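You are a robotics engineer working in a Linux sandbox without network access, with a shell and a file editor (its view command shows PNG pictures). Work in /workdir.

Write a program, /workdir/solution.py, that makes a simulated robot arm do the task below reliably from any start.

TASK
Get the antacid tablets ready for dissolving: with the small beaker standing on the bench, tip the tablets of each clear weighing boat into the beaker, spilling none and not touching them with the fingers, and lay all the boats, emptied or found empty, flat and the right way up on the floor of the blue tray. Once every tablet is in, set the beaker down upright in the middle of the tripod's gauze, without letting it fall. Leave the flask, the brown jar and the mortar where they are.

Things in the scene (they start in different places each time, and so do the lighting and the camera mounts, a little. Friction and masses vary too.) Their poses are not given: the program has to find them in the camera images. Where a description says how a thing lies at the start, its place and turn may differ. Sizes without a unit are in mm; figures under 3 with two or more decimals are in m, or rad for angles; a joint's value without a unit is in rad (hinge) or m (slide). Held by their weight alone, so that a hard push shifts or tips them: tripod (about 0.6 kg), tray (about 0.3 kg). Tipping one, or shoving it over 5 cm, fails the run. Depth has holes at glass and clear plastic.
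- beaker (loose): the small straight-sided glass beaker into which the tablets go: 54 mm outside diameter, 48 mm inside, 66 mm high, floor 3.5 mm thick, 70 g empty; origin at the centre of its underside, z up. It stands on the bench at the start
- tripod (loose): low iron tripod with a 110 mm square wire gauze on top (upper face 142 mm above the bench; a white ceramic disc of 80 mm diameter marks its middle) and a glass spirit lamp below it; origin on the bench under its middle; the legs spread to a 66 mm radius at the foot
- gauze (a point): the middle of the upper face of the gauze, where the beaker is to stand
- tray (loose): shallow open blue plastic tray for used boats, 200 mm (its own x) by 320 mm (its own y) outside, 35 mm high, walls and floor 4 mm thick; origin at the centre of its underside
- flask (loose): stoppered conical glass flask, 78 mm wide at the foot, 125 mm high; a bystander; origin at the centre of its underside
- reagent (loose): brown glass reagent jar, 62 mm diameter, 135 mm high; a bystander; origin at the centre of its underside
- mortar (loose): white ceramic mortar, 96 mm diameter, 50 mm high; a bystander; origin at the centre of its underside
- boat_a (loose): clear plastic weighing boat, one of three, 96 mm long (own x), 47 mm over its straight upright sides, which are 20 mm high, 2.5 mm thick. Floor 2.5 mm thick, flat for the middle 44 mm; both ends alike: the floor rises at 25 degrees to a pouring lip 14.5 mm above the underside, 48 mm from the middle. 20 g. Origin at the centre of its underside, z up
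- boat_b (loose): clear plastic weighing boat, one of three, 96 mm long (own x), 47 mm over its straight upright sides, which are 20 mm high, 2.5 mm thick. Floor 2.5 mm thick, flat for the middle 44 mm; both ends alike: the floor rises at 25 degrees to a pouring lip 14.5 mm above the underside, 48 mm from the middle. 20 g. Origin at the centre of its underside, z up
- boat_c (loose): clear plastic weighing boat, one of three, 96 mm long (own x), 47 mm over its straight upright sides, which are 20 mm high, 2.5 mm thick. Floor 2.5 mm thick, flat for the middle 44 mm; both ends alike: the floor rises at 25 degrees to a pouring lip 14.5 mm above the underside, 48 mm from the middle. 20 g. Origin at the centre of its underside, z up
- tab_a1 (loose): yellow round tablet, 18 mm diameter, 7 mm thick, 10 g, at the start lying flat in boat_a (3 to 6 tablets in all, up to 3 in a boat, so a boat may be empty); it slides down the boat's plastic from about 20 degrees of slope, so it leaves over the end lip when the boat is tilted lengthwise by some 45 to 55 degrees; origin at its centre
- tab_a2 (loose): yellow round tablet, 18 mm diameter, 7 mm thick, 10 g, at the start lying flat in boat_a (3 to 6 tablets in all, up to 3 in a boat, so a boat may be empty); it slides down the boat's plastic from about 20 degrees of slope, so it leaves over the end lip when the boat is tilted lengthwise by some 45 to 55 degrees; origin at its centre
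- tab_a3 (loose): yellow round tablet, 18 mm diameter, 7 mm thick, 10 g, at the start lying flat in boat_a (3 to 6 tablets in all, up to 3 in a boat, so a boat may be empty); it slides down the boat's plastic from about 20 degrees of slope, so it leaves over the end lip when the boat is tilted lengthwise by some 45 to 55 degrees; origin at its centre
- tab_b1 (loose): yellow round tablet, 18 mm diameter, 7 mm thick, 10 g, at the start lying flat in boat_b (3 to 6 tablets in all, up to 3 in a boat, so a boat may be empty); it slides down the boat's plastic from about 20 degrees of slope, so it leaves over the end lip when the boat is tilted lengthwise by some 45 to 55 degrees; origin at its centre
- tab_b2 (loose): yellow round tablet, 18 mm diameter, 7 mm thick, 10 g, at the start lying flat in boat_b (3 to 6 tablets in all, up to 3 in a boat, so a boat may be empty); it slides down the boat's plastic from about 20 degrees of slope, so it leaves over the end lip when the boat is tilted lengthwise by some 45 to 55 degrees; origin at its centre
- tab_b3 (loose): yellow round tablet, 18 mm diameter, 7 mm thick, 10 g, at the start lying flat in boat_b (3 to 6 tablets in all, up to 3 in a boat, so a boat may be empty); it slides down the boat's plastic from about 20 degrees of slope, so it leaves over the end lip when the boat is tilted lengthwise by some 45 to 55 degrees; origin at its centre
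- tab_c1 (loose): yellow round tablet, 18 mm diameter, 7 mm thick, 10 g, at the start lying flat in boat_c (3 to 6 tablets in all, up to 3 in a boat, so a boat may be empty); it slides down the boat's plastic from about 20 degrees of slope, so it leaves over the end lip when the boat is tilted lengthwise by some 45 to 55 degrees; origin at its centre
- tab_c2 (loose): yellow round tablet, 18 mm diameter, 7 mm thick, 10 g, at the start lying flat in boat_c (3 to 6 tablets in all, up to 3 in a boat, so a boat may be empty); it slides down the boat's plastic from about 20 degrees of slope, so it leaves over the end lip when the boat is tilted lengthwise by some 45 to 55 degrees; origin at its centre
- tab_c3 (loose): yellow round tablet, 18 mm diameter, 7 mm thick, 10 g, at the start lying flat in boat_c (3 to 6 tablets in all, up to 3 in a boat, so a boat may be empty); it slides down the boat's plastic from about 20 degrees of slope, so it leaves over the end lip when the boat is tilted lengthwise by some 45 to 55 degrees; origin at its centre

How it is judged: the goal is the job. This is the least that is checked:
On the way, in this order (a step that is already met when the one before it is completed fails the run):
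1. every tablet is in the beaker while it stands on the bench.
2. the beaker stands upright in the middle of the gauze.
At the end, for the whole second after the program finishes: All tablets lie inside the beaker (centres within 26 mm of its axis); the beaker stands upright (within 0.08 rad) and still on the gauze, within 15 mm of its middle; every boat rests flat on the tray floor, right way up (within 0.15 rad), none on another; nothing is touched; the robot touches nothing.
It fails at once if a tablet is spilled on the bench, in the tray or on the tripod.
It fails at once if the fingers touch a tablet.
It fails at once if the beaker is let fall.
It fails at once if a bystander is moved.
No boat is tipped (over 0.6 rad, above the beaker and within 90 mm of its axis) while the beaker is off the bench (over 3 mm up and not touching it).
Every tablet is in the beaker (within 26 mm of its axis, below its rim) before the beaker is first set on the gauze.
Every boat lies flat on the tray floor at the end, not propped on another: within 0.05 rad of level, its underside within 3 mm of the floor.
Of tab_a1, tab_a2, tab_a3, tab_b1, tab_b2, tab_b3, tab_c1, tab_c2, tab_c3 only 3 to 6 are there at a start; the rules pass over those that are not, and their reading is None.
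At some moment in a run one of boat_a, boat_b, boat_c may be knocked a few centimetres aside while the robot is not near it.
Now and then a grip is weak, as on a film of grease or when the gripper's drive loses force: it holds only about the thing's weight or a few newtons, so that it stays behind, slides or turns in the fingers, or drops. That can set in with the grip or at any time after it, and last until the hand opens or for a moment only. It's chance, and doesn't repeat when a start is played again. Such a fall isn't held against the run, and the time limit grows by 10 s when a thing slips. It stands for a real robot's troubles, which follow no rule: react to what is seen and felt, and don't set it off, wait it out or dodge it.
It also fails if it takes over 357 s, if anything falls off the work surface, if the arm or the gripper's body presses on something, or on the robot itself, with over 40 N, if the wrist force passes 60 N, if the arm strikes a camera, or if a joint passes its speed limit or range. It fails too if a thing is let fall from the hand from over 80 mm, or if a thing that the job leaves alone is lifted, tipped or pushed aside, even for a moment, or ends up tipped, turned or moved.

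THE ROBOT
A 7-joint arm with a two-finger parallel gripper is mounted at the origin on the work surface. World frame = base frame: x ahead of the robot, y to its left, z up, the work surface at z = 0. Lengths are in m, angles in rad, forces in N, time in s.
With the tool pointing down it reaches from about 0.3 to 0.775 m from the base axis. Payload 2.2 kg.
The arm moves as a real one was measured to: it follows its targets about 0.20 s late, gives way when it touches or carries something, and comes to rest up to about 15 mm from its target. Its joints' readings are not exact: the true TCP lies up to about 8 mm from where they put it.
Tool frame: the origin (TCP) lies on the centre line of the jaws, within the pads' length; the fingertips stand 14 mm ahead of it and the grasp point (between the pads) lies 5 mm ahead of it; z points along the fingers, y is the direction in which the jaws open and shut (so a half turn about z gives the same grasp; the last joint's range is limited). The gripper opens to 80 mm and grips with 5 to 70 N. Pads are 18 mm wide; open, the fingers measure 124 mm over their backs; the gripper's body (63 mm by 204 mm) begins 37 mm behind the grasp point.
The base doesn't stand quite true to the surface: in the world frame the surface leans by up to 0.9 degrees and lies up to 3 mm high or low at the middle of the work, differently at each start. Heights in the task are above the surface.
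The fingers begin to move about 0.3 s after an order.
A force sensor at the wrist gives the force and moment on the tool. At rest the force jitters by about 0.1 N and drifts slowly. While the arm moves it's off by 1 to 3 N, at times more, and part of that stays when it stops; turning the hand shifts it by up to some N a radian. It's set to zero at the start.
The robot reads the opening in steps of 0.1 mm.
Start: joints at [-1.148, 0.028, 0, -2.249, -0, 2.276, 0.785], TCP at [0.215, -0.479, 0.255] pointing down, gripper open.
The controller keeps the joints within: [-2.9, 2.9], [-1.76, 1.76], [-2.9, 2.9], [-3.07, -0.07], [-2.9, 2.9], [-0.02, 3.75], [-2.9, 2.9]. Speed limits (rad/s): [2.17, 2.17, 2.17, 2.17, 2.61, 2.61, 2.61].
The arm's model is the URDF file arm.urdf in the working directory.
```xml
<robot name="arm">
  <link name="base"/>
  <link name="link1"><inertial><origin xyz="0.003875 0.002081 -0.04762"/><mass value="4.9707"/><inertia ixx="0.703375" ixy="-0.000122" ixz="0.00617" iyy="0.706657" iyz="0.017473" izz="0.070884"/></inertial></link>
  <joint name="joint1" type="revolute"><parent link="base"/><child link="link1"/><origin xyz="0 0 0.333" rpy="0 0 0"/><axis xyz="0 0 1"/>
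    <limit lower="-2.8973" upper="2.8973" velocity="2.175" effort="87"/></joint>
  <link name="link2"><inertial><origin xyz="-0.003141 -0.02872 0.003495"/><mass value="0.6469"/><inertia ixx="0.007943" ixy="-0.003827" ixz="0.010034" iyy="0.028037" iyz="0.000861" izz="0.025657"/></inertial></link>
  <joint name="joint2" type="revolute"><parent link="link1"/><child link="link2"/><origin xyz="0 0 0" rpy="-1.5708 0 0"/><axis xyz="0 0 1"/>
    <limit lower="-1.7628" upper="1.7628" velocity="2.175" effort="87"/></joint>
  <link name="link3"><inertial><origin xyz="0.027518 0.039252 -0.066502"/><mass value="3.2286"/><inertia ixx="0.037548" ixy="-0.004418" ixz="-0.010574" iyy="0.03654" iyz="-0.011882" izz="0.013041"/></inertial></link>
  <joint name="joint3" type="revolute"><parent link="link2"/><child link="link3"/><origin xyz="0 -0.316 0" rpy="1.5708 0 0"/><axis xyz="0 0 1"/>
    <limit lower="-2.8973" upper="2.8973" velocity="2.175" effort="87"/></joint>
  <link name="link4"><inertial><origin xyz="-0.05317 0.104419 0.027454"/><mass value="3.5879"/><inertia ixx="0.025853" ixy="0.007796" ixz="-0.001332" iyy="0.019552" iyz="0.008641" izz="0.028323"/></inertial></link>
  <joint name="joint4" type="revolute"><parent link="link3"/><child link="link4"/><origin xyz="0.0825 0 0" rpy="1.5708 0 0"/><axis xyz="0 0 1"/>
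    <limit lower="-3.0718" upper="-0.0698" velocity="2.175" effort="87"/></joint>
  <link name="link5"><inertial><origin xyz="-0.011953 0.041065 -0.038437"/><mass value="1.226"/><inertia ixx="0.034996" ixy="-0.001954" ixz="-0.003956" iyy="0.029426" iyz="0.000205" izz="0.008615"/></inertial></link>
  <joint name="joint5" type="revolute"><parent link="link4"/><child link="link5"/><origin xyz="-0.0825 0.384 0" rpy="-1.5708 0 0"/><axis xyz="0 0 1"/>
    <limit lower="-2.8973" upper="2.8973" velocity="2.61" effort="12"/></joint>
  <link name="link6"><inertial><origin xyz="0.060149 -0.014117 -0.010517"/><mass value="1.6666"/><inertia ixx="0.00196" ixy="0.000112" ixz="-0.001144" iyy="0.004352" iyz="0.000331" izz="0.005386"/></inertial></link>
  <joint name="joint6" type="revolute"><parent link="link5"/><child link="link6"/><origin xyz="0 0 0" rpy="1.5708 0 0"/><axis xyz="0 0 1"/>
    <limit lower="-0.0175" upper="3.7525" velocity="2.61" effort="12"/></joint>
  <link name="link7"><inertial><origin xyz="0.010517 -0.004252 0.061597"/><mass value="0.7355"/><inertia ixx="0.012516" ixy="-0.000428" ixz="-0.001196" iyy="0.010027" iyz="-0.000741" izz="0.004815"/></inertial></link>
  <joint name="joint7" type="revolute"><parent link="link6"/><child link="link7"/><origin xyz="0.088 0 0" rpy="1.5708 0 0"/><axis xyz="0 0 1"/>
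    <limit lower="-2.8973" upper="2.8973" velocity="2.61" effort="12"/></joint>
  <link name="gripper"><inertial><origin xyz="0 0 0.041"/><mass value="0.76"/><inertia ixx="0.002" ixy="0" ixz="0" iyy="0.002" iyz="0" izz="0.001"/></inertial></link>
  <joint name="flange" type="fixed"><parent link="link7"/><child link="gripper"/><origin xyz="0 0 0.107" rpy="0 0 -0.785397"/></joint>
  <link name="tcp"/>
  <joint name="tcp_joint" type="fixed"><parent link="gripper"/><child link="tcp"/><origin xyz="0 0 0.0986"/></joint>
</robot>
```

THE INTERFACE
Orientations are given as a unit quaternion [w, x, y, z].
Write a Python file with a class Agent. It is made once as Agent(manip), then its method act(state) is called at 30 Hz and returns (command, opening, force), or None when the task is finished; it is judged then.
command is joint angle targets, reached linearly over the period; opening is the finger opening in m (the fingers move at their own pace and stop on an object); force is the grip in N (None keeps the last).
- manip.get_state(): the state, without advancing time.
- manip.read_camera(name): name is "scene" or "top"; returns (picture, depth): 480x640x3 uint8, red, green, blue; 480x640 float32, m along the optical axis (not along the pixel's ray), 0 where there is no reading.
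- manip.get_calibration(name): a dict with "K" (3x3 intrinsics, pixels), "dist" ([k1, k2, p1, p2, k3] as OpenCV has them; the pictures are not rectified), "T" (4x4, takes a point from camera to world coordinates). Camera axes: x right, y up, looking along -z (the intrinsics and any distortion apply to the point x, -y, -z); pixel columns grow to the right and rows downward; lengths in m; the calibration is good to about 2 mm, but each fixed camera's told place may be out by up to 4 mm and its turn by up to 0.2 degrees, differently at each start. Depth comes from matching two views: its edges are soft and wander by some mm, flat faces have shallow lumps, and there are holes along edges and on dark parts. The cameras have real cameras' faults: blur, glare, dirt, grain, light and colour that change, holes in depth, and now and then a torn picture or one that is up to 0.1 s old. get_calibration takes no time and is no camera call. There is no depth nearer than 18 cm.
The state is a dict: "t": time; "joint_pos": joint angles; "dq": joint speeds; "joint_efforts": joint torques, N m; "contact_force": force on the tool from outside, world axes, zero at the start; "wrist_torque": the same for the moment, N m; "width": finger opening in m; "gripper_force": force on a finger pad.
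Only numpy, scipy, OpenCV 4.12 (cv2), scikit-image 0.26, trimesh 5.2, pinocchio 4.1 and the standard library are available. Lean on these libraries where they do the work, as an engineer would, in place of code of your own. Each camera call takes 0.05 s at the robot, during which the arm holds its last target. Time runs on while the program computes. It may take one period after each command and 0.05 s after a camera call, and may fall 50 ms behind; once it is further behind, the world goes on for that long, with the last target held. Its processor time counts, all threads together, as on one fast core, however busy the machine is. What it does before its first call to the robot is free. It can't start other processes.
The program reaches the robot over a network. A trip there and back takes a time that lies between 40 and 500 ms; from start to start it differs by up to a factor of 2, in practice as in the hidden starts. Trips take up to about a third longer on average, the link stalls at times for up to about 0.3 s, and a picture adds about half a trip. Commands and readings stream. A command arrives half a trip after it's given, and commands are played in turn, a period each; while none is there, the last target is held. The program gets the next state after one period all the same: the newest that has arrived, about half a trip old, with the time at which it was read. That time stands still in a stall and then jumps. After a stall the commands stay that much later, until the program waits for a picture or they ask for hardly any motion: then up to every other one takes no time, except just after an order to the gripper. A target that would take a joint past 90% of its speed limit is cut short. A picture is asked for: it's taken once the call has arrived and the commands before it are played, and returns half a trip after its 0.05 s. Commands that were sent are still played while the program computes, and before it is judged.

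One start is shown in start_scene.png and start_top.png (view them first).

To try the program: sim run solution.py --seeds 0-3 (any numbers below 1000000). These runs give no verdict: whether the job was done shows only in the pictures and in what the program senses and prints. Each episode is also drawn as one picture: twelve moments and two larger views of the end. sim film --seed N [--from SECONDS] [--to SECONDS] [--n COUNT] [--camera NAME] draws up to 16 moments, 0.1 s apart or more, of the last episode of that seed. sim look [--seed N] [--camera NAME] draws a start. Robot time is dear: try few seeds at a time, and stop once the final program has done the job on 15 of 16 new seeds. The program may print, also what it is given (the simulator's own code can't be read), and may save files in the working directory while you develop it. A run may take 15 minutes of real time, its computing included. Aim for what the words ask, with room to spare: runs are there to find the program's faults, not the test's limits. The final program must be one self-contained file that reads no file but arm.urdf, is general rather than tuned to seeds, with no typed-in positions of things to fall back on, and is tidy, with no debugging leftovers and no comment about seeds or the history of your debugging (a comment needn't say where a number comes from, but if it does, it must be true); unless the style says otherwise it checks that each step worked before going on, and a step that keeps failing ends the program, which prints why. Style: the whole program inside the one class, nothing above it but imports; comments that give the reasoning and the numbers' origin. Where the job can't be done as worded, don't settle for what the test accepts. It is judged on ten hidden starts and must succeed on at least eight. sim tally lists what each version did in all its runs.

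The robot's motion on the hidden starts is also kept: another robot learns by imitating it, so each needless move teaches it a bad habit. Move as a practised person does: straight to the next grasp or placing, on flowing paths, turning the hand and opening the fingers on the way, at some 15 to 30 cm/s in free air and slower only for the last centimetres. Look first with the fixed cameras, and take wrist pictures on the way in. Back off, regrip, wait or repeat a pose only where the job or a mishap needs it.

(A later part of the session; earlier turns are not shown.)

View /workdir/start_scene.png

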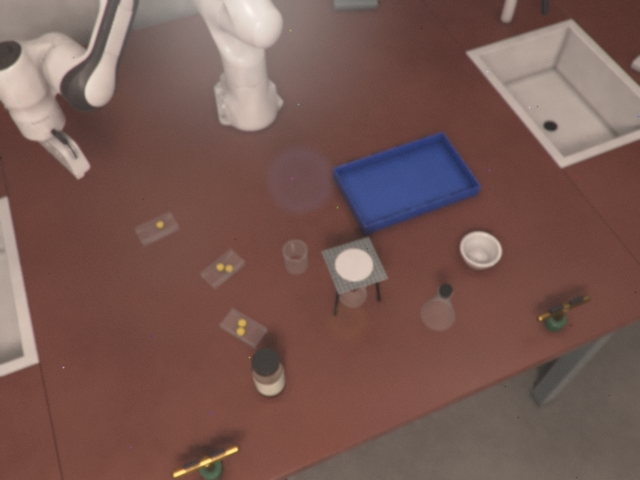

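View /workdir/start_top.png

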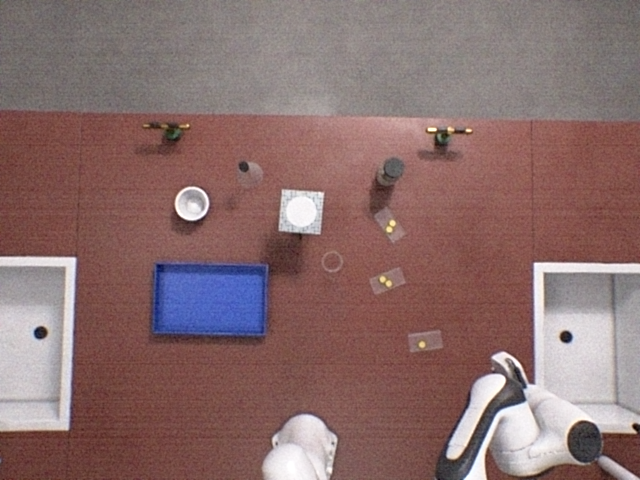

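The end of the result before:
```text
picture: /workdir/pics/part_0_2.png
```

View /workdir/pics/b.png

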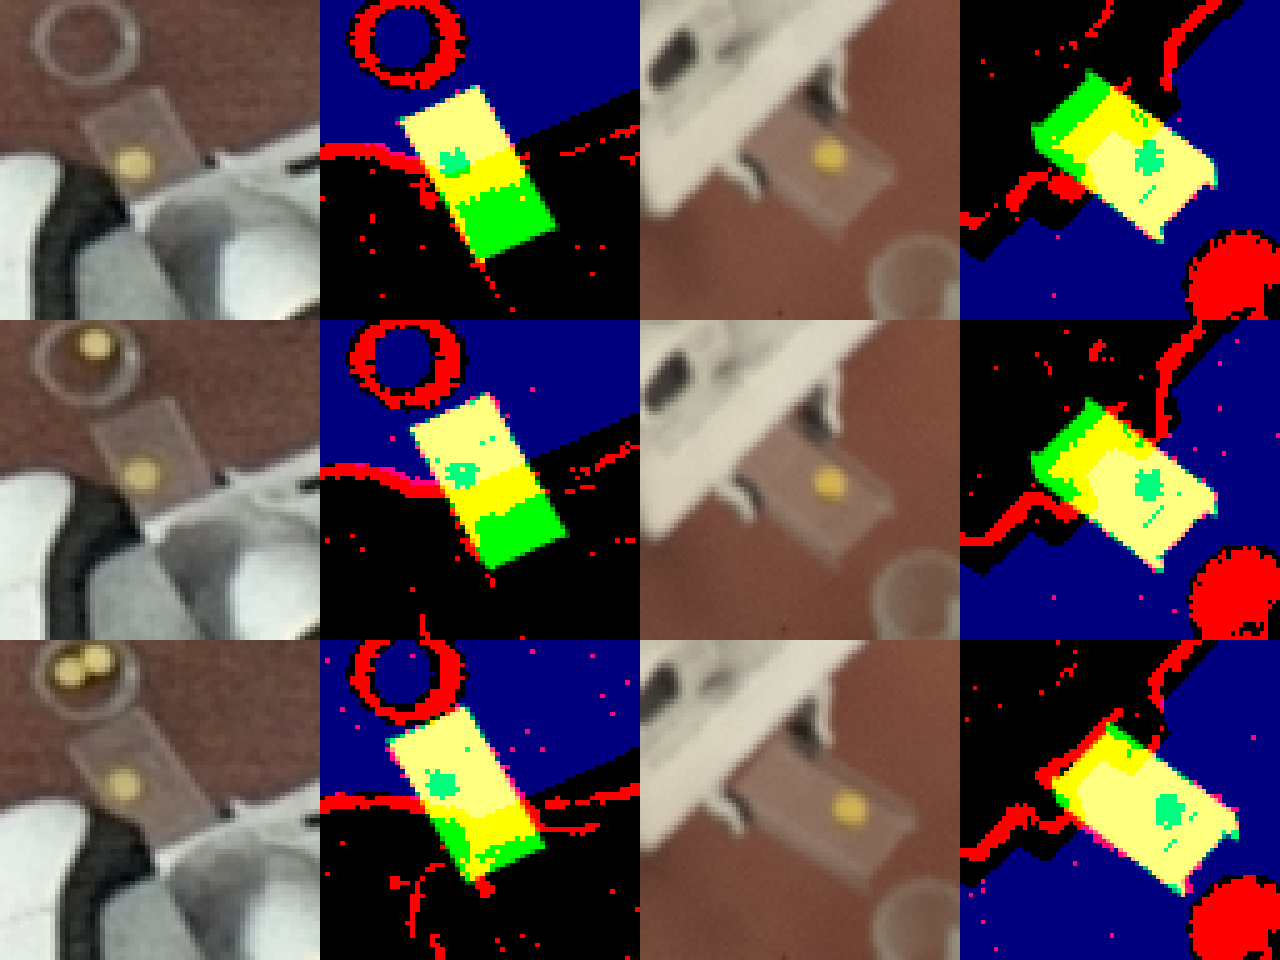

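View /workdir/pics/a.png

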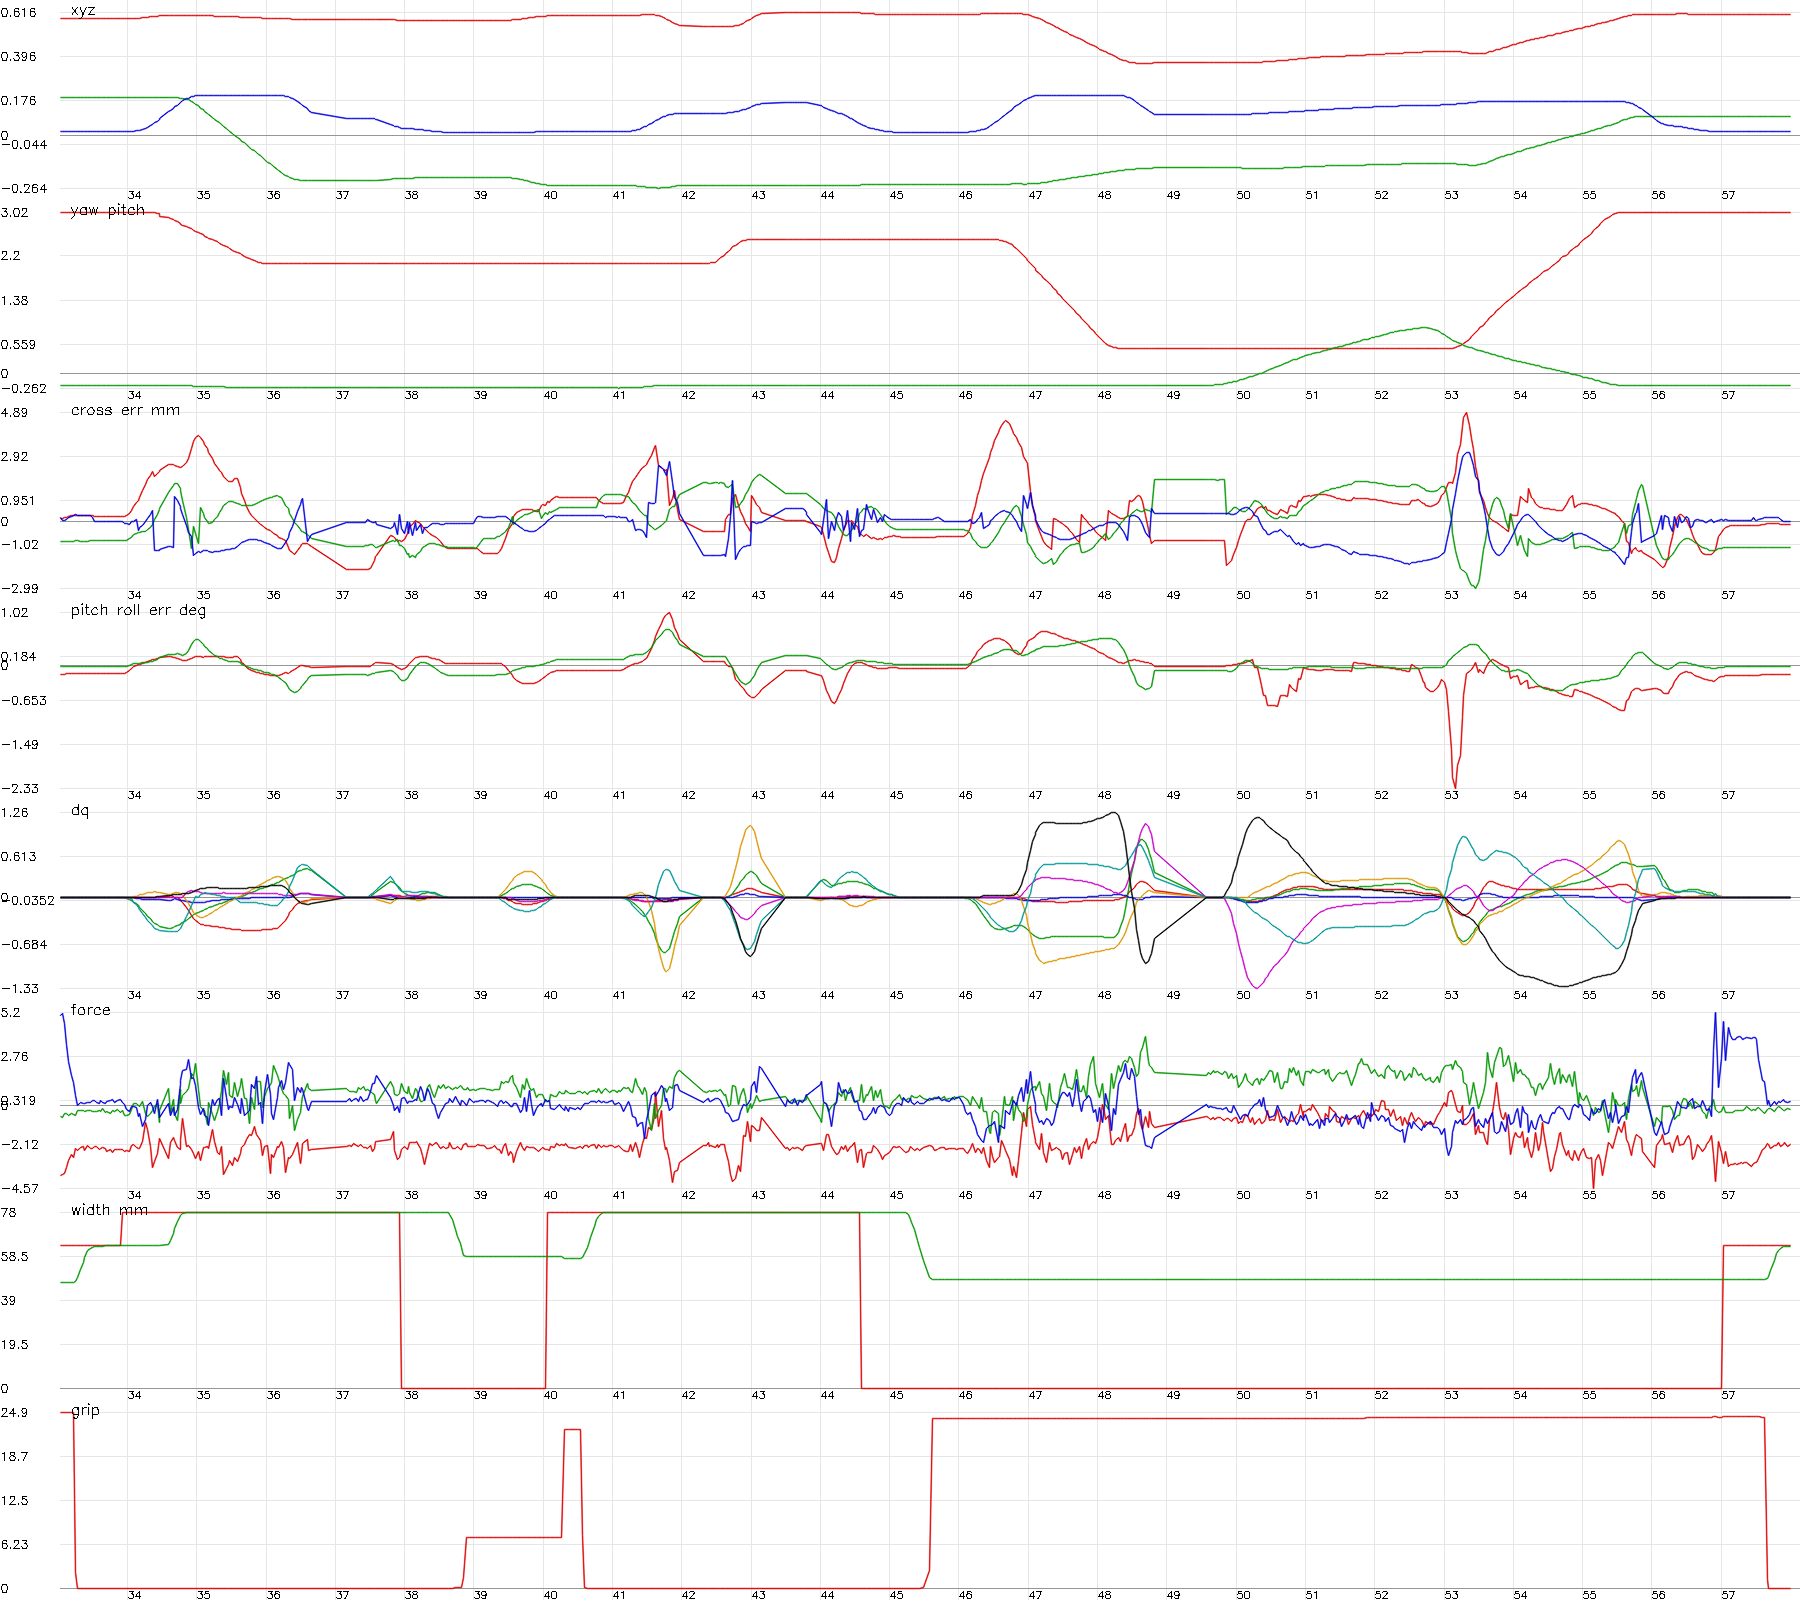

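```bash
cd /workdir; python3 - <<'E'
import sys;sys.path.insert(0,'dev');from ed import *
edit('''another try may mend."""
''','''another try may mend."""

    class Blocked(Mishap):
        """The arm can't do what was planned, so that plan must not be tried again."""

    class WeakGrip(Mishap):
        """The load is still in the fingers, but they must open and take hold afresh."""
''',
"(0.002, 0.012, 0.022, 0.032), (12","(0.001, 0.01, 0.019, 0.028), (12","+ 30 * g.back + 0.012 * g.lean","+ 50 * g.back + 0.012 * g.lean",
"options.append((cost + 0.15 * abs(yaw - x[3]), place, yaw))","options.append((cost + 0.4 * abs(yaw - x[3]), place, yaw))",
'raise self.Mishap("the arm can\'t follow the path")','raise self.Blocked("the arm can\'t follow the path")',
"if qs is None:\n            raise self.Blocked","if qs is None or self.arm_clearance(qs[::-8]) < 0:\n            raise self.Blocked",
"        self.pours = {}  #","        self.plan, self.barred = None, set()  # the grasp now in use, and those found blocked\n        self.pours = {}  #",
"""                grasps.append(SimpleNamespace(x=np.r_[place, yaw, -sign * np.radians(lean)], T=boat,
                                              sign=sign, back=back, lean=lean, skew=skew))
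        return grasps""","""                grasps.append(SimpleNamespace(x=np.r_[place, yaw, -sign * np.radians(lean)], T=boat,
                                              sign=sign, back=back, lean=lean, skew=skew))
        return [g for g in grasps if not self.is_barred(g.x)]

    def is_barred(self, x):
        return any((np.abs(x - barred) < [0.015, 0.015, 0.015, 0.1, 0.05]).all() for barred in self.barred)""",
"None, set()","None, []",
"if rooms[k] > 0 else None","if rooms[k] > 0 and not self.is_barred(xs[k]) else None",
"""                g.hover = self.hover_for(g.x, g.q, boat, self.obstacles(boat))
                best = g if g.hover else best
""","""                g.hover = self.hover_for(g.x, g.q, boat, self.obstacles(boat))
                if g.hover and self.can_fly([g.hover.x, g.hover.entry, g.x]):
                    best = g
""",
"    def choose_grasp(self, boat, x, q):",'''    def flight(self, goal):
        """Legs for the empty hand from where it is to a pose."""
        obstacles = self.obstacles()
        legs = self.departure(obstacles)
        return legs + self.fast(self.route(legs[-1][0], goal, obstacles, self.OPEN))

    def can_fly(self, xs):
        return self.reach([self.x] + [x for x, _ in self.flight(xs[0])] + xs[1:], self.q) is not None

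    def choose_grasp(self, boat, x, q):''',
"""            g.hover = None if qs is None else self.hover_for(g.x, qs[-1], boat, obstacles)
            if g.hover is None:""","""            g.hover = None if qs is None else self.hover_for(g.x, qs[-1], boat, obstacles)
            if g.hover is None or not self.can_fly([g.hover.x, g.hover.entry, g.x]):""",
"# Closing swings the boat into line with the jaws.","# A light skewed grip mostly jams on the boat as it lies, but may swing it into line.",
"""                if any((np.minimum(room, self.ROOM) < min(room[0], self.ROOM) - 0.003).any() for room in (
                        self.clearance(xs, obstacles, 0.08), self.clearance(xs, obstacles, 0.08, held),
                        self.clearance(xs, bystanders, 0.08, held))):
                    continue
                g.after = self.pose(slide) @ swung""","""                rooms = (self.clearance(xs, obstacles, 0.08), self.clearance(xs, bystanders, 0.08, held),
                         self.clearance(xs, obstacles, 0.06, self.hold(g.x, g.T, g.sign, boat)))
                if any(room.min() < min(room[0], self.ROOM) - 0.003 for room in rooms):
                    continue
                g.after = self.pose(slide) @ g.T""",
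"(max(p.room for p in self.plain_grasps(boat, g.after)) > self.ROOM + 0.004","(any(p.room > self.ROOM + 0.005 and p.back < 0.02 for p in self.plain_grasps(boat, g.after))",
"loaded=self.has_tablets(seen, T) is not False, sure=True)\n                      for T in boats]","loaded=self.has_tablets(seen, T) is not False, sure=True,\n                                      seen_from=None) for T in boats]",
)
method('move','''
    def move(self, legs, until=None, grip=None):
        """Follow the legs, braking along them if until() comes true or something goes wrong.

        Given a grip force, the fingers are told to close 0.3 s before the end, as they are that
        slow to start. 22 N is well above the sensor's error and well below the 40 N allowed.
        """
        path = self.trajectory(legs)
        calm = np.array(self.state["contact_force"])
        for k in self.play(path):
            if grip and k >= len(path) - 9:
                self.opening, self.force = 0.0, grip
            yield
            trouble = self.grip_trouble()
            if np.linalg.norm(self.state["contact_force"] - calm) > 22:
                trouble = self.Blocked("the hand ran into something")
            if trouble or (until and until()):
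                slowing = k + np.r_[0, np.cumsum(np.linspace(1, 0, 7 if trouble else 3))]
                braking = CubicSpline(np.arange(len(path)), path)(np.minimum(slowing, len(path) - 1))
                for _ in self.play(braking):
                    yield
                if trouble:
                    raise trouble
                return True
        return False
''')
method('grip_trouble','''
    def grip_trouble(self):
        """What the fingers tell of a failing grip. (Grease they can't tell; the cameras must.)"""
        held = self.held
        if held is None:
            return None
        if self.state["width"] < held.width - 0.008:
            return self.Mishap("the load slipped out of the fingers")
        # Once tablets are on the move, or the load is on its way down, it is safer to go on.
        held.committed |= abs(self.x[4] - held.level) > np.radians(25)
        if self.state["gripper_force"] < 0.6 * self.force and not held.committed:
            return self.WeakGrip("the grip has gone weak")
        return None
''')
edit('''> 0.5 * self.force)):
            raise self.Mishap("the grip is weak")''','''> 0.6 * self.force)):
            raise self.WeakGrip("the grip is weak")''')
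method('take','''
    def carry(self, T, sign, boat, deliver):
        """With the fingers closing on a thing that stands at T, check the grip and deliver(held) it.
        If the grip is or goes weak, stand the thing down, and open and close again on the spot."""
        for _ in range(3):
            planned = self.hold(self.x, T, sign, boat)
            try:
                yield from self.confirm_grip(planned.width)
                # The jaws have centred the thing; otherwise it sits wherever the arm came to rest.
                self.held = self.hold(self.measured(), T, sign, boat)
                self.held.T[1, 3] = 0
                return (yield from deliver(self.held))
            except self.WeakGrip as why:
                self.report(f"{why}: taking hold again")
            if self.held is not None:
                T = yield from self.put_back()
            self.opening = planned.width + 0.016
            yield
            yield from self.await_release()
            yield from self.move([(self.hand_for(planned, [0, 0, 0], T[:3, 3], self.x[3]), 0.06)], grip=self.GRIP)
        raise self.Mishap("the grip stays weak")
''')
method('set_down','''
    def set_down(self, legs, down, drop=0.03, anyhow=True):
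        """Stand the load at the pose down and order the fingers open. If nothing is felt, the hand is
        by then 9 mm past the mark: the load is standing, and has slid up in a weak grip."""
        felt = yield from self.sink(legs, down, drop=drop)
        self.note("set", felt, self.measured() - down)
        height = self.where()[2, 3]
        if felt and height > down[2] + 0.009 and not anyhow:
            raise self.Mishap("the load came down on something")
        self.opening = self.held.width + 0.016
        self.held = None
        # Take the load off the arm's springs, or the hand would lurch down as it lets go.
        yield from self.move([(self.moved(self.x, [0, 0, max(0, height - self.x[2])]), self.FAST)])
''')
edit("""            if height > drop:
                return False
""","""            if height > drop:
                return False
            if self.held is not None:
                self.held.committed = True
""",
"""            height = self.where()[2, 3] - down[2]
            if height > drop:""","""            height = self.where()[2, 3] - down[2]
            if height > drop or np.linalg.norm(self.x[:2] - down[:2]) > 0.02:""")
method('known_things','''
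    def known_things(self, without):
        """All that could be mistaken for the boat (or, given None, the beaker) being looked for.
        The hand is padded for its uncertain place."""
        hand = np.array([self.box(centre, np.add(half, 0.003))
                         for centre, half in self.hand_boxes(self.state["width"])])
        things = [(hand, self.where())] + [(self.boat_parts, b.T) for b in self.lying() if b is not without]
        if self.held is not None and self.held.boat not in (None, without):
            things.append((self.boat_parts, self.where() @ self.held.T))
        return things + ([] if without is None else [(self.beaker_parts, self.beaker)])

    def lying(self):
        return [boat for boat in self.boats if self.held is None or boat is not self.held.boat]

    def record(self, boat, T, views):
        """Take a boat's place from the views. Whether it holds tablets can only have changed if
        it has been handled since it was last seen."""
        tablets = None if boat.sure and not self.in_tray(T[:3, 3]) else self.has_tablets(views, T)
        if np.linalg.norm((T - boat.T)[:2, 3]) > 0.02 and boat.sure:
            self.report("a boat has been knocked aside")
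        boat.T, boat.sure, boat.seen_from = T, True, self.x
        boat.loaded = boat.loaded if tablets is None else tablets
''')
edit("self.held.boat not in (None, without):","self.held.boat is not None and self.held.boat is not without:",
"""        for boat in self.boats:
            others = self.known_things(boat)""","""        for boat in self.lying():
            others = self.known_things(boat)""",
"""                tablets = self.has_tablets(views, T) if self.in_tray(T[:3, 3]) else None
                boat.T, boat.sure, boat.loaded = T, True, boat.loaded if tablets is None else tablets
""","                self.record(boat, T, views)\n",
"""        found = self.find_boats(views, [(self.beaker_parts, self.beaker)])
        missing = list(self.boats)
        pairs = []
        while found:""","""        found = self.find_boats(views, [(self.beaker_parts, self.beaker)])
        missing = self.lying()
        pairs = []
        while found and missing:""",
"""            tablets = self.has_tablets(views, T)
            boat.T, boat.sure, boat.loaded = T, True, boat.loaded if tablets is None else tablets
""","            self.record(boat, T, views)\n")
method('measure_hold','''
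    def measure_hold(self, held):
        """Find the held boat's lip with the cameras that found the beaker, so that neither the
        arm's error nor the cameras' own comes between the two. Returns the views."""
        for frames in (1, 2):
            views = self.look(frames=frames)
            T = self.where() @ held.T
            grip = np.linalg.inv(held.T)[:3, 3]
            clues = [self.evidence(v, self.boat_parts, T, self.known_things(held.boat), pad=16) for v in views]

            def place(x):
                return T @ self.flat(grip + x[:3], x[3]) @ self.pose(-grip)
            # The joints know the height gained since the grasp to some 2 mm, and the jaws square
            # the boat up to a degree or two: hence the stiffness of the last two.
            x, quality = self.fit(clues, self.boat_parts, place, [0.001, 0.001, 0.001, 0.015],
                                  blurs=(4, 2, 1), stiffness=np.array([0.02, 0.02, 0.12, 0.3]))
            self.note("hold", quality, x, views, clues, T, place(x))
            if quality > 0.6 and (np.abs(x) < [0.018, 0.015, 0.007, 0.15]).all():
                break
        else:
            raise self.Mishap("the boat has shifted in the fingers")
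        # Part of the shift is the hand's own offset, which won't turn with the boat as it pours.
        # The jaws centred the boat, so across it the offset shows in full; along it, only as far
        # as the hand has turned since the grasp. A Kalman update shares the shift out.
        H = np.array([T[:2, 0] - self.heading(held.grasp[3])[:2] * held.sign, T[:2, 1]])
        P = self.offset_cov + np.eye(2) * 0.001 ** 2
        gain = P @ H.T @ np.linalg.inv(H @ P @ H.T + np.diag([0.0035, 0.0015]) ** 2)
        self.offset_cov = P - gain @ H @ P
        self.correct_offset(np.r_[gain @ x[:2], 0])
        self.note("offset", self.offset)
        held.T = np.linalg.inv(self.where()) @ place(x)
        return views
''')
method('look','''
    def look(self, names=("top", "scene"), frames=1):
        views = [self.view(name, *self.grab(name, frames)) for name in names]
        self.state = self.manip.get_state()
        return views
''')
method('go_to_hover','''
    def fly_to(self, goal):
        """Leave the last thing and fly to the next, opening the fingers on the way."""
        yield from self.await_release()
        yield from self.move(self.flight(goal), self.open_when_clear)
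        self.opening = self.OPEN
''')
method('close_on_boat','''
    def close_on_boat(self, boat, grasp, grip):
        """Go in and close the fingers. False if the boat has moved so far that it needs a new plan."""
        entry = grasp.hover.entry
        if boat.seen_from is self.x and np.linalg.norm(self.x[:3] - boat.T[:3, 3]) < 0.16:
            legs = self.flight(entry)  # only just looked, from close by
        else:
            yield from self.fly_to(grasp.hover.x)
            before = boat.T
            self.last_look(grasp.hover.camera, boat)
            shift = boat.T @ np.linalg.inv(before)
            rim = self.carry_points(before, self.boat_rim)
            if np.linalg.norm(self.carry_points(shift, rim) - rim, axis=1).max() > 0.008:
                return False
            grasp.T = shift @ grasp.T
            grasp.x = np.r_[self.carry_points(shift, grasp.x[:3]), grasp.x[3] + self.yaw_of(shift), grasp.x[4]]
            legs = [(entry, self.FAST)]
        if self.bench_felt or entry[2] - grasp.x[2] < 0.06:
            legs.append((self.gentle(grasp.x, entry), 0.2))
        else:
            yield from self.feel_bench(legs, grasp)
            legs = []
        yield from self.move(legs + [(grasp.x, 0.06)], grip=grip)
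        return True

    def feel_bench(self, legs, grasp):
        """At the first grasp, let the fingertips brush the bench. That gives the hand's true height,
        which the cameras can't, and so the height of every boat in the fingers."""
        touch = grasp.x.copy()
        touch[2] = grasp.T[2, 3] + 0.009 * (np.cos(touch[4]) + abs(np.sin(touch[4])))
        if (yield from self.sink(legs, touch, doubt=0.011, drop=0.028)):
            error = touch[2] - self.where()[2, 3]
            self.note("touch", error * 1000)
            if abs(error) > 0.013:
                raise self.Blocked("a finger came down on something")
            self.correct_offset([0, 0, error])
            self.bench_felt = True
''')
method('pull_out','''
    def pull_out(self, boat, grasp):
        """Slide a hemmed-in boat along the bench to where it can be grasped. The grip is light, so
        that the boat can't shove what it meets if it swings."""
        if (yield from self.close_on_boat(boat, grasp, grip=8.0)):
            boat.sure = False
            yield from self.confirm_grip(self.BOAT_WIDTH + 0.009, slack=0.015)
            boat.T = grasp.after
            yield from self.move([(self.moved(grasp.end, [0, 0, 0.002]), self.NEAR)])
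            self.opening = self.OPEN
            yield
            self.report("pulled a boat clear")
''')
method('pour','''
    def pouring_legs(self, held, yaw):
        """Carry the boat to the beaker and sight it. Returns the legs that tip it out and come away."""
        obstacles = self.obstacles(held.boat)
        legs = self.departure(obstacles)
        start = self.pour_poses(held, yaw)[0]
        yield from self.move(legs + self.fast(self.route(legs[-1][0], start, obstacles, held.width, held)))
        views = self.measure_hold(held)
        if not self.check_beaker(views):
            raise self.Mishap("the beaker is not where it was")
        if not self.check_boats(views):
            self.search(views)
        xs = self.pour_poses(held, yaw)
        # Degrees a second: slow where the tablets leave, so that they drop rather than fly, and
        # slowest at the end, which gives the last of them time to go.
        rates = [32] * 6 + [20] * 6 + [10]
        return [(x, np.radians(rate) / self.TURN) for x, rate in zip(xs[1:], rates)] + [
            (self.moved(xs[9], [0, 0, 0.018]), 0.18)]
''')
method('clear_boat','''
    def clear_boat(self, boat, grasp):
        """Pick a boat up, pour it if it holds tablets, and lay it in the tray."""
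        def deliver(held):
            if boat.loaded:
                legs = yield from self.pouring_legs(held, grasp.pour.yaw)
            else:
                legs = self.departure(self.obstacles(boat))
            spot = self.choose_spot(held, self.x, self.q, self.tray_spots(boat))
            if spot is None:
                raise self.Blocked("no free spot in the tray can be reached with this grasp")
            obstacles = self.obstacles(boat)
            down = self.hand_for(held, [0, 0, 0], spot.place, spot.yaw)
            above = self.way_out(down, obstacles, held.width, held)
            legs += self.fast(self.route(legs[-1][0], above, obstacles, held.width, held))
            yield from self.set_down(legs, down, anyhow=False)
            # Taken as empty until the next look at the tray says otherwise.
            boat.T, boat.loaded = self.flat(spot.place, spot.yaw), False
            self.report("laid a boat in the tray")

        if (yield from self.close_on_boat(boat, grasp, self.GRIP)):
            boat.sure = False
            yield from self.carry(grasp.T, grasp.sign, boat, deliver)
''')
method('place_beaker','''
    def place_beaker(self):
        """Put the beaker on the gauze, unless the look on the way in shows more to be done first."""
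        def deliver(held):
            obstacles = self.obstacles(beaker=False)
            down = self.hand_for(held, [0, 0, 0], self.gauze[:3, 3], grasp.yaw)
            legs = self.departure(obstacles)
            if self.x[2] < self.GAUZE_Z:
                # 35 mm over the gauze clears it even if the beaker has slid to the very fingertips.
                over = self.moved(down, [0, 0, 0.035])
                legs += self.fast(self.route(legs[-1][0], over, obstacles, held.width, held, room=0.03))
            yield from self.set_down(legs, down)
            self.beaker = self.gauze.copy()

        grasp = self.choose_beaker_grasp(self.x, self.q)
        self.plan = grasp.x
        self.note("plan", grasp)
        entry = self.moved(grasp.x, -0.07 * self.hand(grasp.x)[:3, 2])
        yield from self.fly_to(entry)
        before = self.beaker
        views = self.look()
        if not (self.check_boats(views) or self.search(views)) or not self.check_beaker(views):
            raise self.Mishap("something is not where it was")
        self.check_for_spills(views)
        shift = (self.beaker - before)[:3, 3]
        if not all(map(self.in_place, self.boats)) or np.linalg.norm(shift) > 0.008:
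            return
        x = self.moved(grasp.x, shift)
        yield from self.move([(self.gentle(x, entry), 0.15), (x, 0.06)], grip=self.GRIP)
        yield from self.carry(self.beaker, 1, None, deliver)
        yield from self.await_release()
        self.opening = self.OPEN
        yield from self.move(self.departure(self.obstacles(beaker=False)))
        views = self.look()
        if not self.check_beaker(views, needed=True) or not (self.check_boats(views) or self.search(views)):
            raise self.Mishap("something is not where it was put")
        self.report("set the beaker on the gauze")

    def check_for_spills(self, views):
        if self.stray_tablet(views):
            raise RuntimeError("a tablet has been spilled, and the fingers may not touch it")
''')
method('recover','''
    def recover(self):
        """Empty the hand, draw back, and find everything again."""
        held = self.held
        if held is not None:
            held.committed = True
        # Aim where the hand is, which ends any pressing.
        yield from self.wait(1.0, self.still)
        self.held = None
        yield from self.move([(self.measured(), self.NEAR)])
        if held is not None:
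            T = self.flat((self.where() @ held.T)[:3, 3] * [1, 1, 0], self.x[3])
            if self.state["width"] > held.width - 0.008:
                self.held = held
                if self.x[2] < 0.06:
                    yield from self.move(self.departure(self.obstacles(held.boat, beaker=False)))
                    self.search(self.look())
                T = yield from self.put_back()
            if held.boat is None:
                self.beaker = T
            else:
                held.boat.T = T
        self.opening = self.OPEN
        yield from self.await_release()
        yield from self.move(self.departure(self.obstacles(beaker=False)))
        for attempt in range(3):
            if attempt == 1:
                yield from self.fly_to(self.home)
            views = self.look(frames=1 + (attempt > 0))
            if self.search(views) and (self.check_beaker(views, needed=True) or self.refind_beaker(views)):
                return self.check_for_spills(views)
        raise RuntimeError("a boat or the beaker is not to be found standing upright")
''')
edit("def check_beaker(self, views):","def check_beaker(self, views, needed=False):",
"False if it shows plainly and is not there.","False if it is not there, or is hidden though needed.",
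"""self.beaker) < 0.4:
            return True""","""self.beaker) < 0.3:
            return not needed""",
"""                    self.note("plan", grasp)
                    yield from deal""","""                    self.plan = grasp.x
                    self.note("plan", grasp)
                    yield from deal""",
"""                upset = True
        raise""","""                upset = True
                if isinstance(why, self.Blocked):
                    self.barred.append(self.plan)
        raise""",
"""        held.committed = True
        obstacles = self.obstacles(held.boat, beaker=held.boat is not None)
        level""","""        held.committed = True
        obstacles = self.obstacles(held.boat, beaker=held.boat is not None)
        level""")
edit("    def measure_hold(s,h): pass","    def measure_hold(s,h): return []","def confirm_grip(s,w,slack=0):","def confirm_grip(s,w,slack=0):",fn='dev/off.py')
E
cat > dev/fuzz.py <<'E'
# random layouts like those seen, ideal arm and cameras: does the planner get through?
import sys,pickle,time,numpy as np
from types import SimpleNamespace as NS
src=open('dev/off.py').read();exec(src[:src.index('seeds=')])
Ls=pickle.load(open('data/layouts.pkl','rb'));d=pickle.load(open('data/s0.pkl','rb'))
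class F(A):
    def survey(s):
        s.setup_cameras();r=np.random.default_rng(s.seed)
        while True:
            L=Ls[r.integers(42)];s.tray=Ls[r.integers(42)]['tray'];s.bystanders=L['by']
            s.gauze=s.flat([r.uniform(.54,.72),r.uniform(-.2,.16),.142],r.uniform(-.5,.5));s.beaker=s.flat([r.uniform(.39,.6),r.uniform(-.17,.15),0])
            B=[]
            for k in range(3):
                a=r.uniform(-1.0,-.08);R=r.uniform(.42,.71);B.append(s.flat([R*np.cos(a),R*np.sin(a),0],r.uniform(0,3.14)))
            if min(b[1,3] for b in B)<-.46: continue
            P=[s.cone(s.gauze[:3,3]*[1,1,0],.062,.062,0),s.cone(s.beaker[:3,3],.03,.03,0),s.carry_points(s.tray,s.rectangle(.1,.16,0))]+[s.carry_points(b,s.boat_rim) for b in B]+[s.cone(p,rr,rr,0) for p,rr,h in s.bystanders]
            if any(s.in_tray(p.mean(0)) for p in P[:2]+P[3:]): continue
            if all(np.linalg.norm(P[i][:,None,:2]-P[j][None,:,:2],axis=2).min()>.015 and np.linalg.norm((P[i].mean(0)-P[j].mean(0))[:2])>.07 for i in range(6) for j in range(i+1,9)): break
        s.boats=[NS(T=T,loaded=r.random()<.9,sure=True,seen_from=None) for T in B];s.map_fixtures();return True
for i in range(int(sys.argv[1]),int(sys.argv[2])):
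    a=F(M(d));a.seed=i;a.out=[];st=dict(d['st']);a.w=.08;n=0;ts=[];Q=[];room=[1,1,1]
    while True:
        t=time.process_time();r=a.act(st);ts.append(time.process_time()-t)
        if r is None:break
        n+=1;a.w=max(a.w,r[1]) if r[1]>0 else min(a.w,.06);st=dict(st,t=n/30,joint_pos=a.q,dq=np.zeros(7),gripper_force=25,width=a.w);a.manip.st=st;Q.append(a.q)
        if n%3==0:
            ob=a.obstacles(beaker=False);room[0]=min(room[0],a.clearance(a.x,ob[ob[:,3]==0],a.w)[0]);room[1]=min(room[1],a.clearance(a.x,ob[ob[:,3]>0],a.w,a.held)[0]);room[2]=min(room[2],a.arm_clearance([a.q]))
    Q=np.array(Q+[a.q]);o=' '.join(a.out);bad='done' not in o or any(x[0]!='[' and 'pulled' not in x and x!='done' for x in a.out)
    print(i,'BAD' if bad else 'ok','%.0fs'%(n/30),'cpu %.1f'%max(ts[1:]+[0]),'room %d %d %d'%tuple(1e3*np.array(room)),'q5 %.1f q3 %.1f'%(abs(Q[:,4]).max(),abs(Q[:,2]).max()),o[:500] if bad or 'pulled' in o or room[0]<.008 else '',flush=True)
E
export OMP_NUM_THREADS=1; python3 dev/off.py 2 13 26 31; time (for k in 0 1 2 3; do python3 dev/fuzz.py $((k*50)) $((k*50+50)) > dev/fz$k.txt 2>&1 & done; wait); cat dev/fz?.txt | grep -c " ok "; cat dev/fz?.txt | grep -v " ok " | cut -c1-450
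```

```text
2 65s cpu [1.21] room 12 30 z146 q5 0.7 q3 0.1 q6 3.2 
      [b19 l12 k0 s1 r40 see0.7 pour27 r20 v1.0] LLL [b19 l12 k0 s1 r40 see1.0 pour27 r20 v1.0] [b33 l15 k-22 s-1 r16 see0.1] pulled a boat clear [b19 l12 k0 s-1 r15 see0.5 pour167 r19 v1.0] [beaker 2.9 0.2 r27] done
13 55s cpu [0.65 0.3 ] room 27 65 z152 q5 2.0 q3 0.1 q6 3.1 
      [b1 l0 k0 s1 r11 see0.5] ELL [b28 l20 k0 s1 r10 see1.0 pour45 r40 v1.0] [b1 l12 k0 s1 r40 see0.9 pour45 r27 v1.0] [beaker -0.3 0.0 r40] done
26 66s cpu [1.15 0.19] room 11 76 z134 q5 1.1 q3 0.1 q6 3.1 
      [b1 l12 k0 s1 r40 see0.9 pour-70 r40 v1.0] LLL [b1 l12 k0 s1 r12 see0.5 pour29 r40 v1.0] [b33 l42 k0 s-1 r15 see1.0] pulled a boat clear [b1 l12 k0 s1 r16 see0.5 pour29 r40 v1.0] [beaker -0.3 0.0 r40] done
Giving up: the hand can't get at a boat without striking something
31 34s cpu [1.33] room 18 63 z200 q5 1.3 q3 0.3 q6 3.3 
      [b10 l12 k0 s1 r29 see0.7 pour-81 r24 v1.0] LLL [b1 l12 k0 s1 r40 see0.8 pour-81 r15 v1.0]
Still running in the background as job /tmp/bash_jobs.1000/9ba6f994678c (pid 28152).
```

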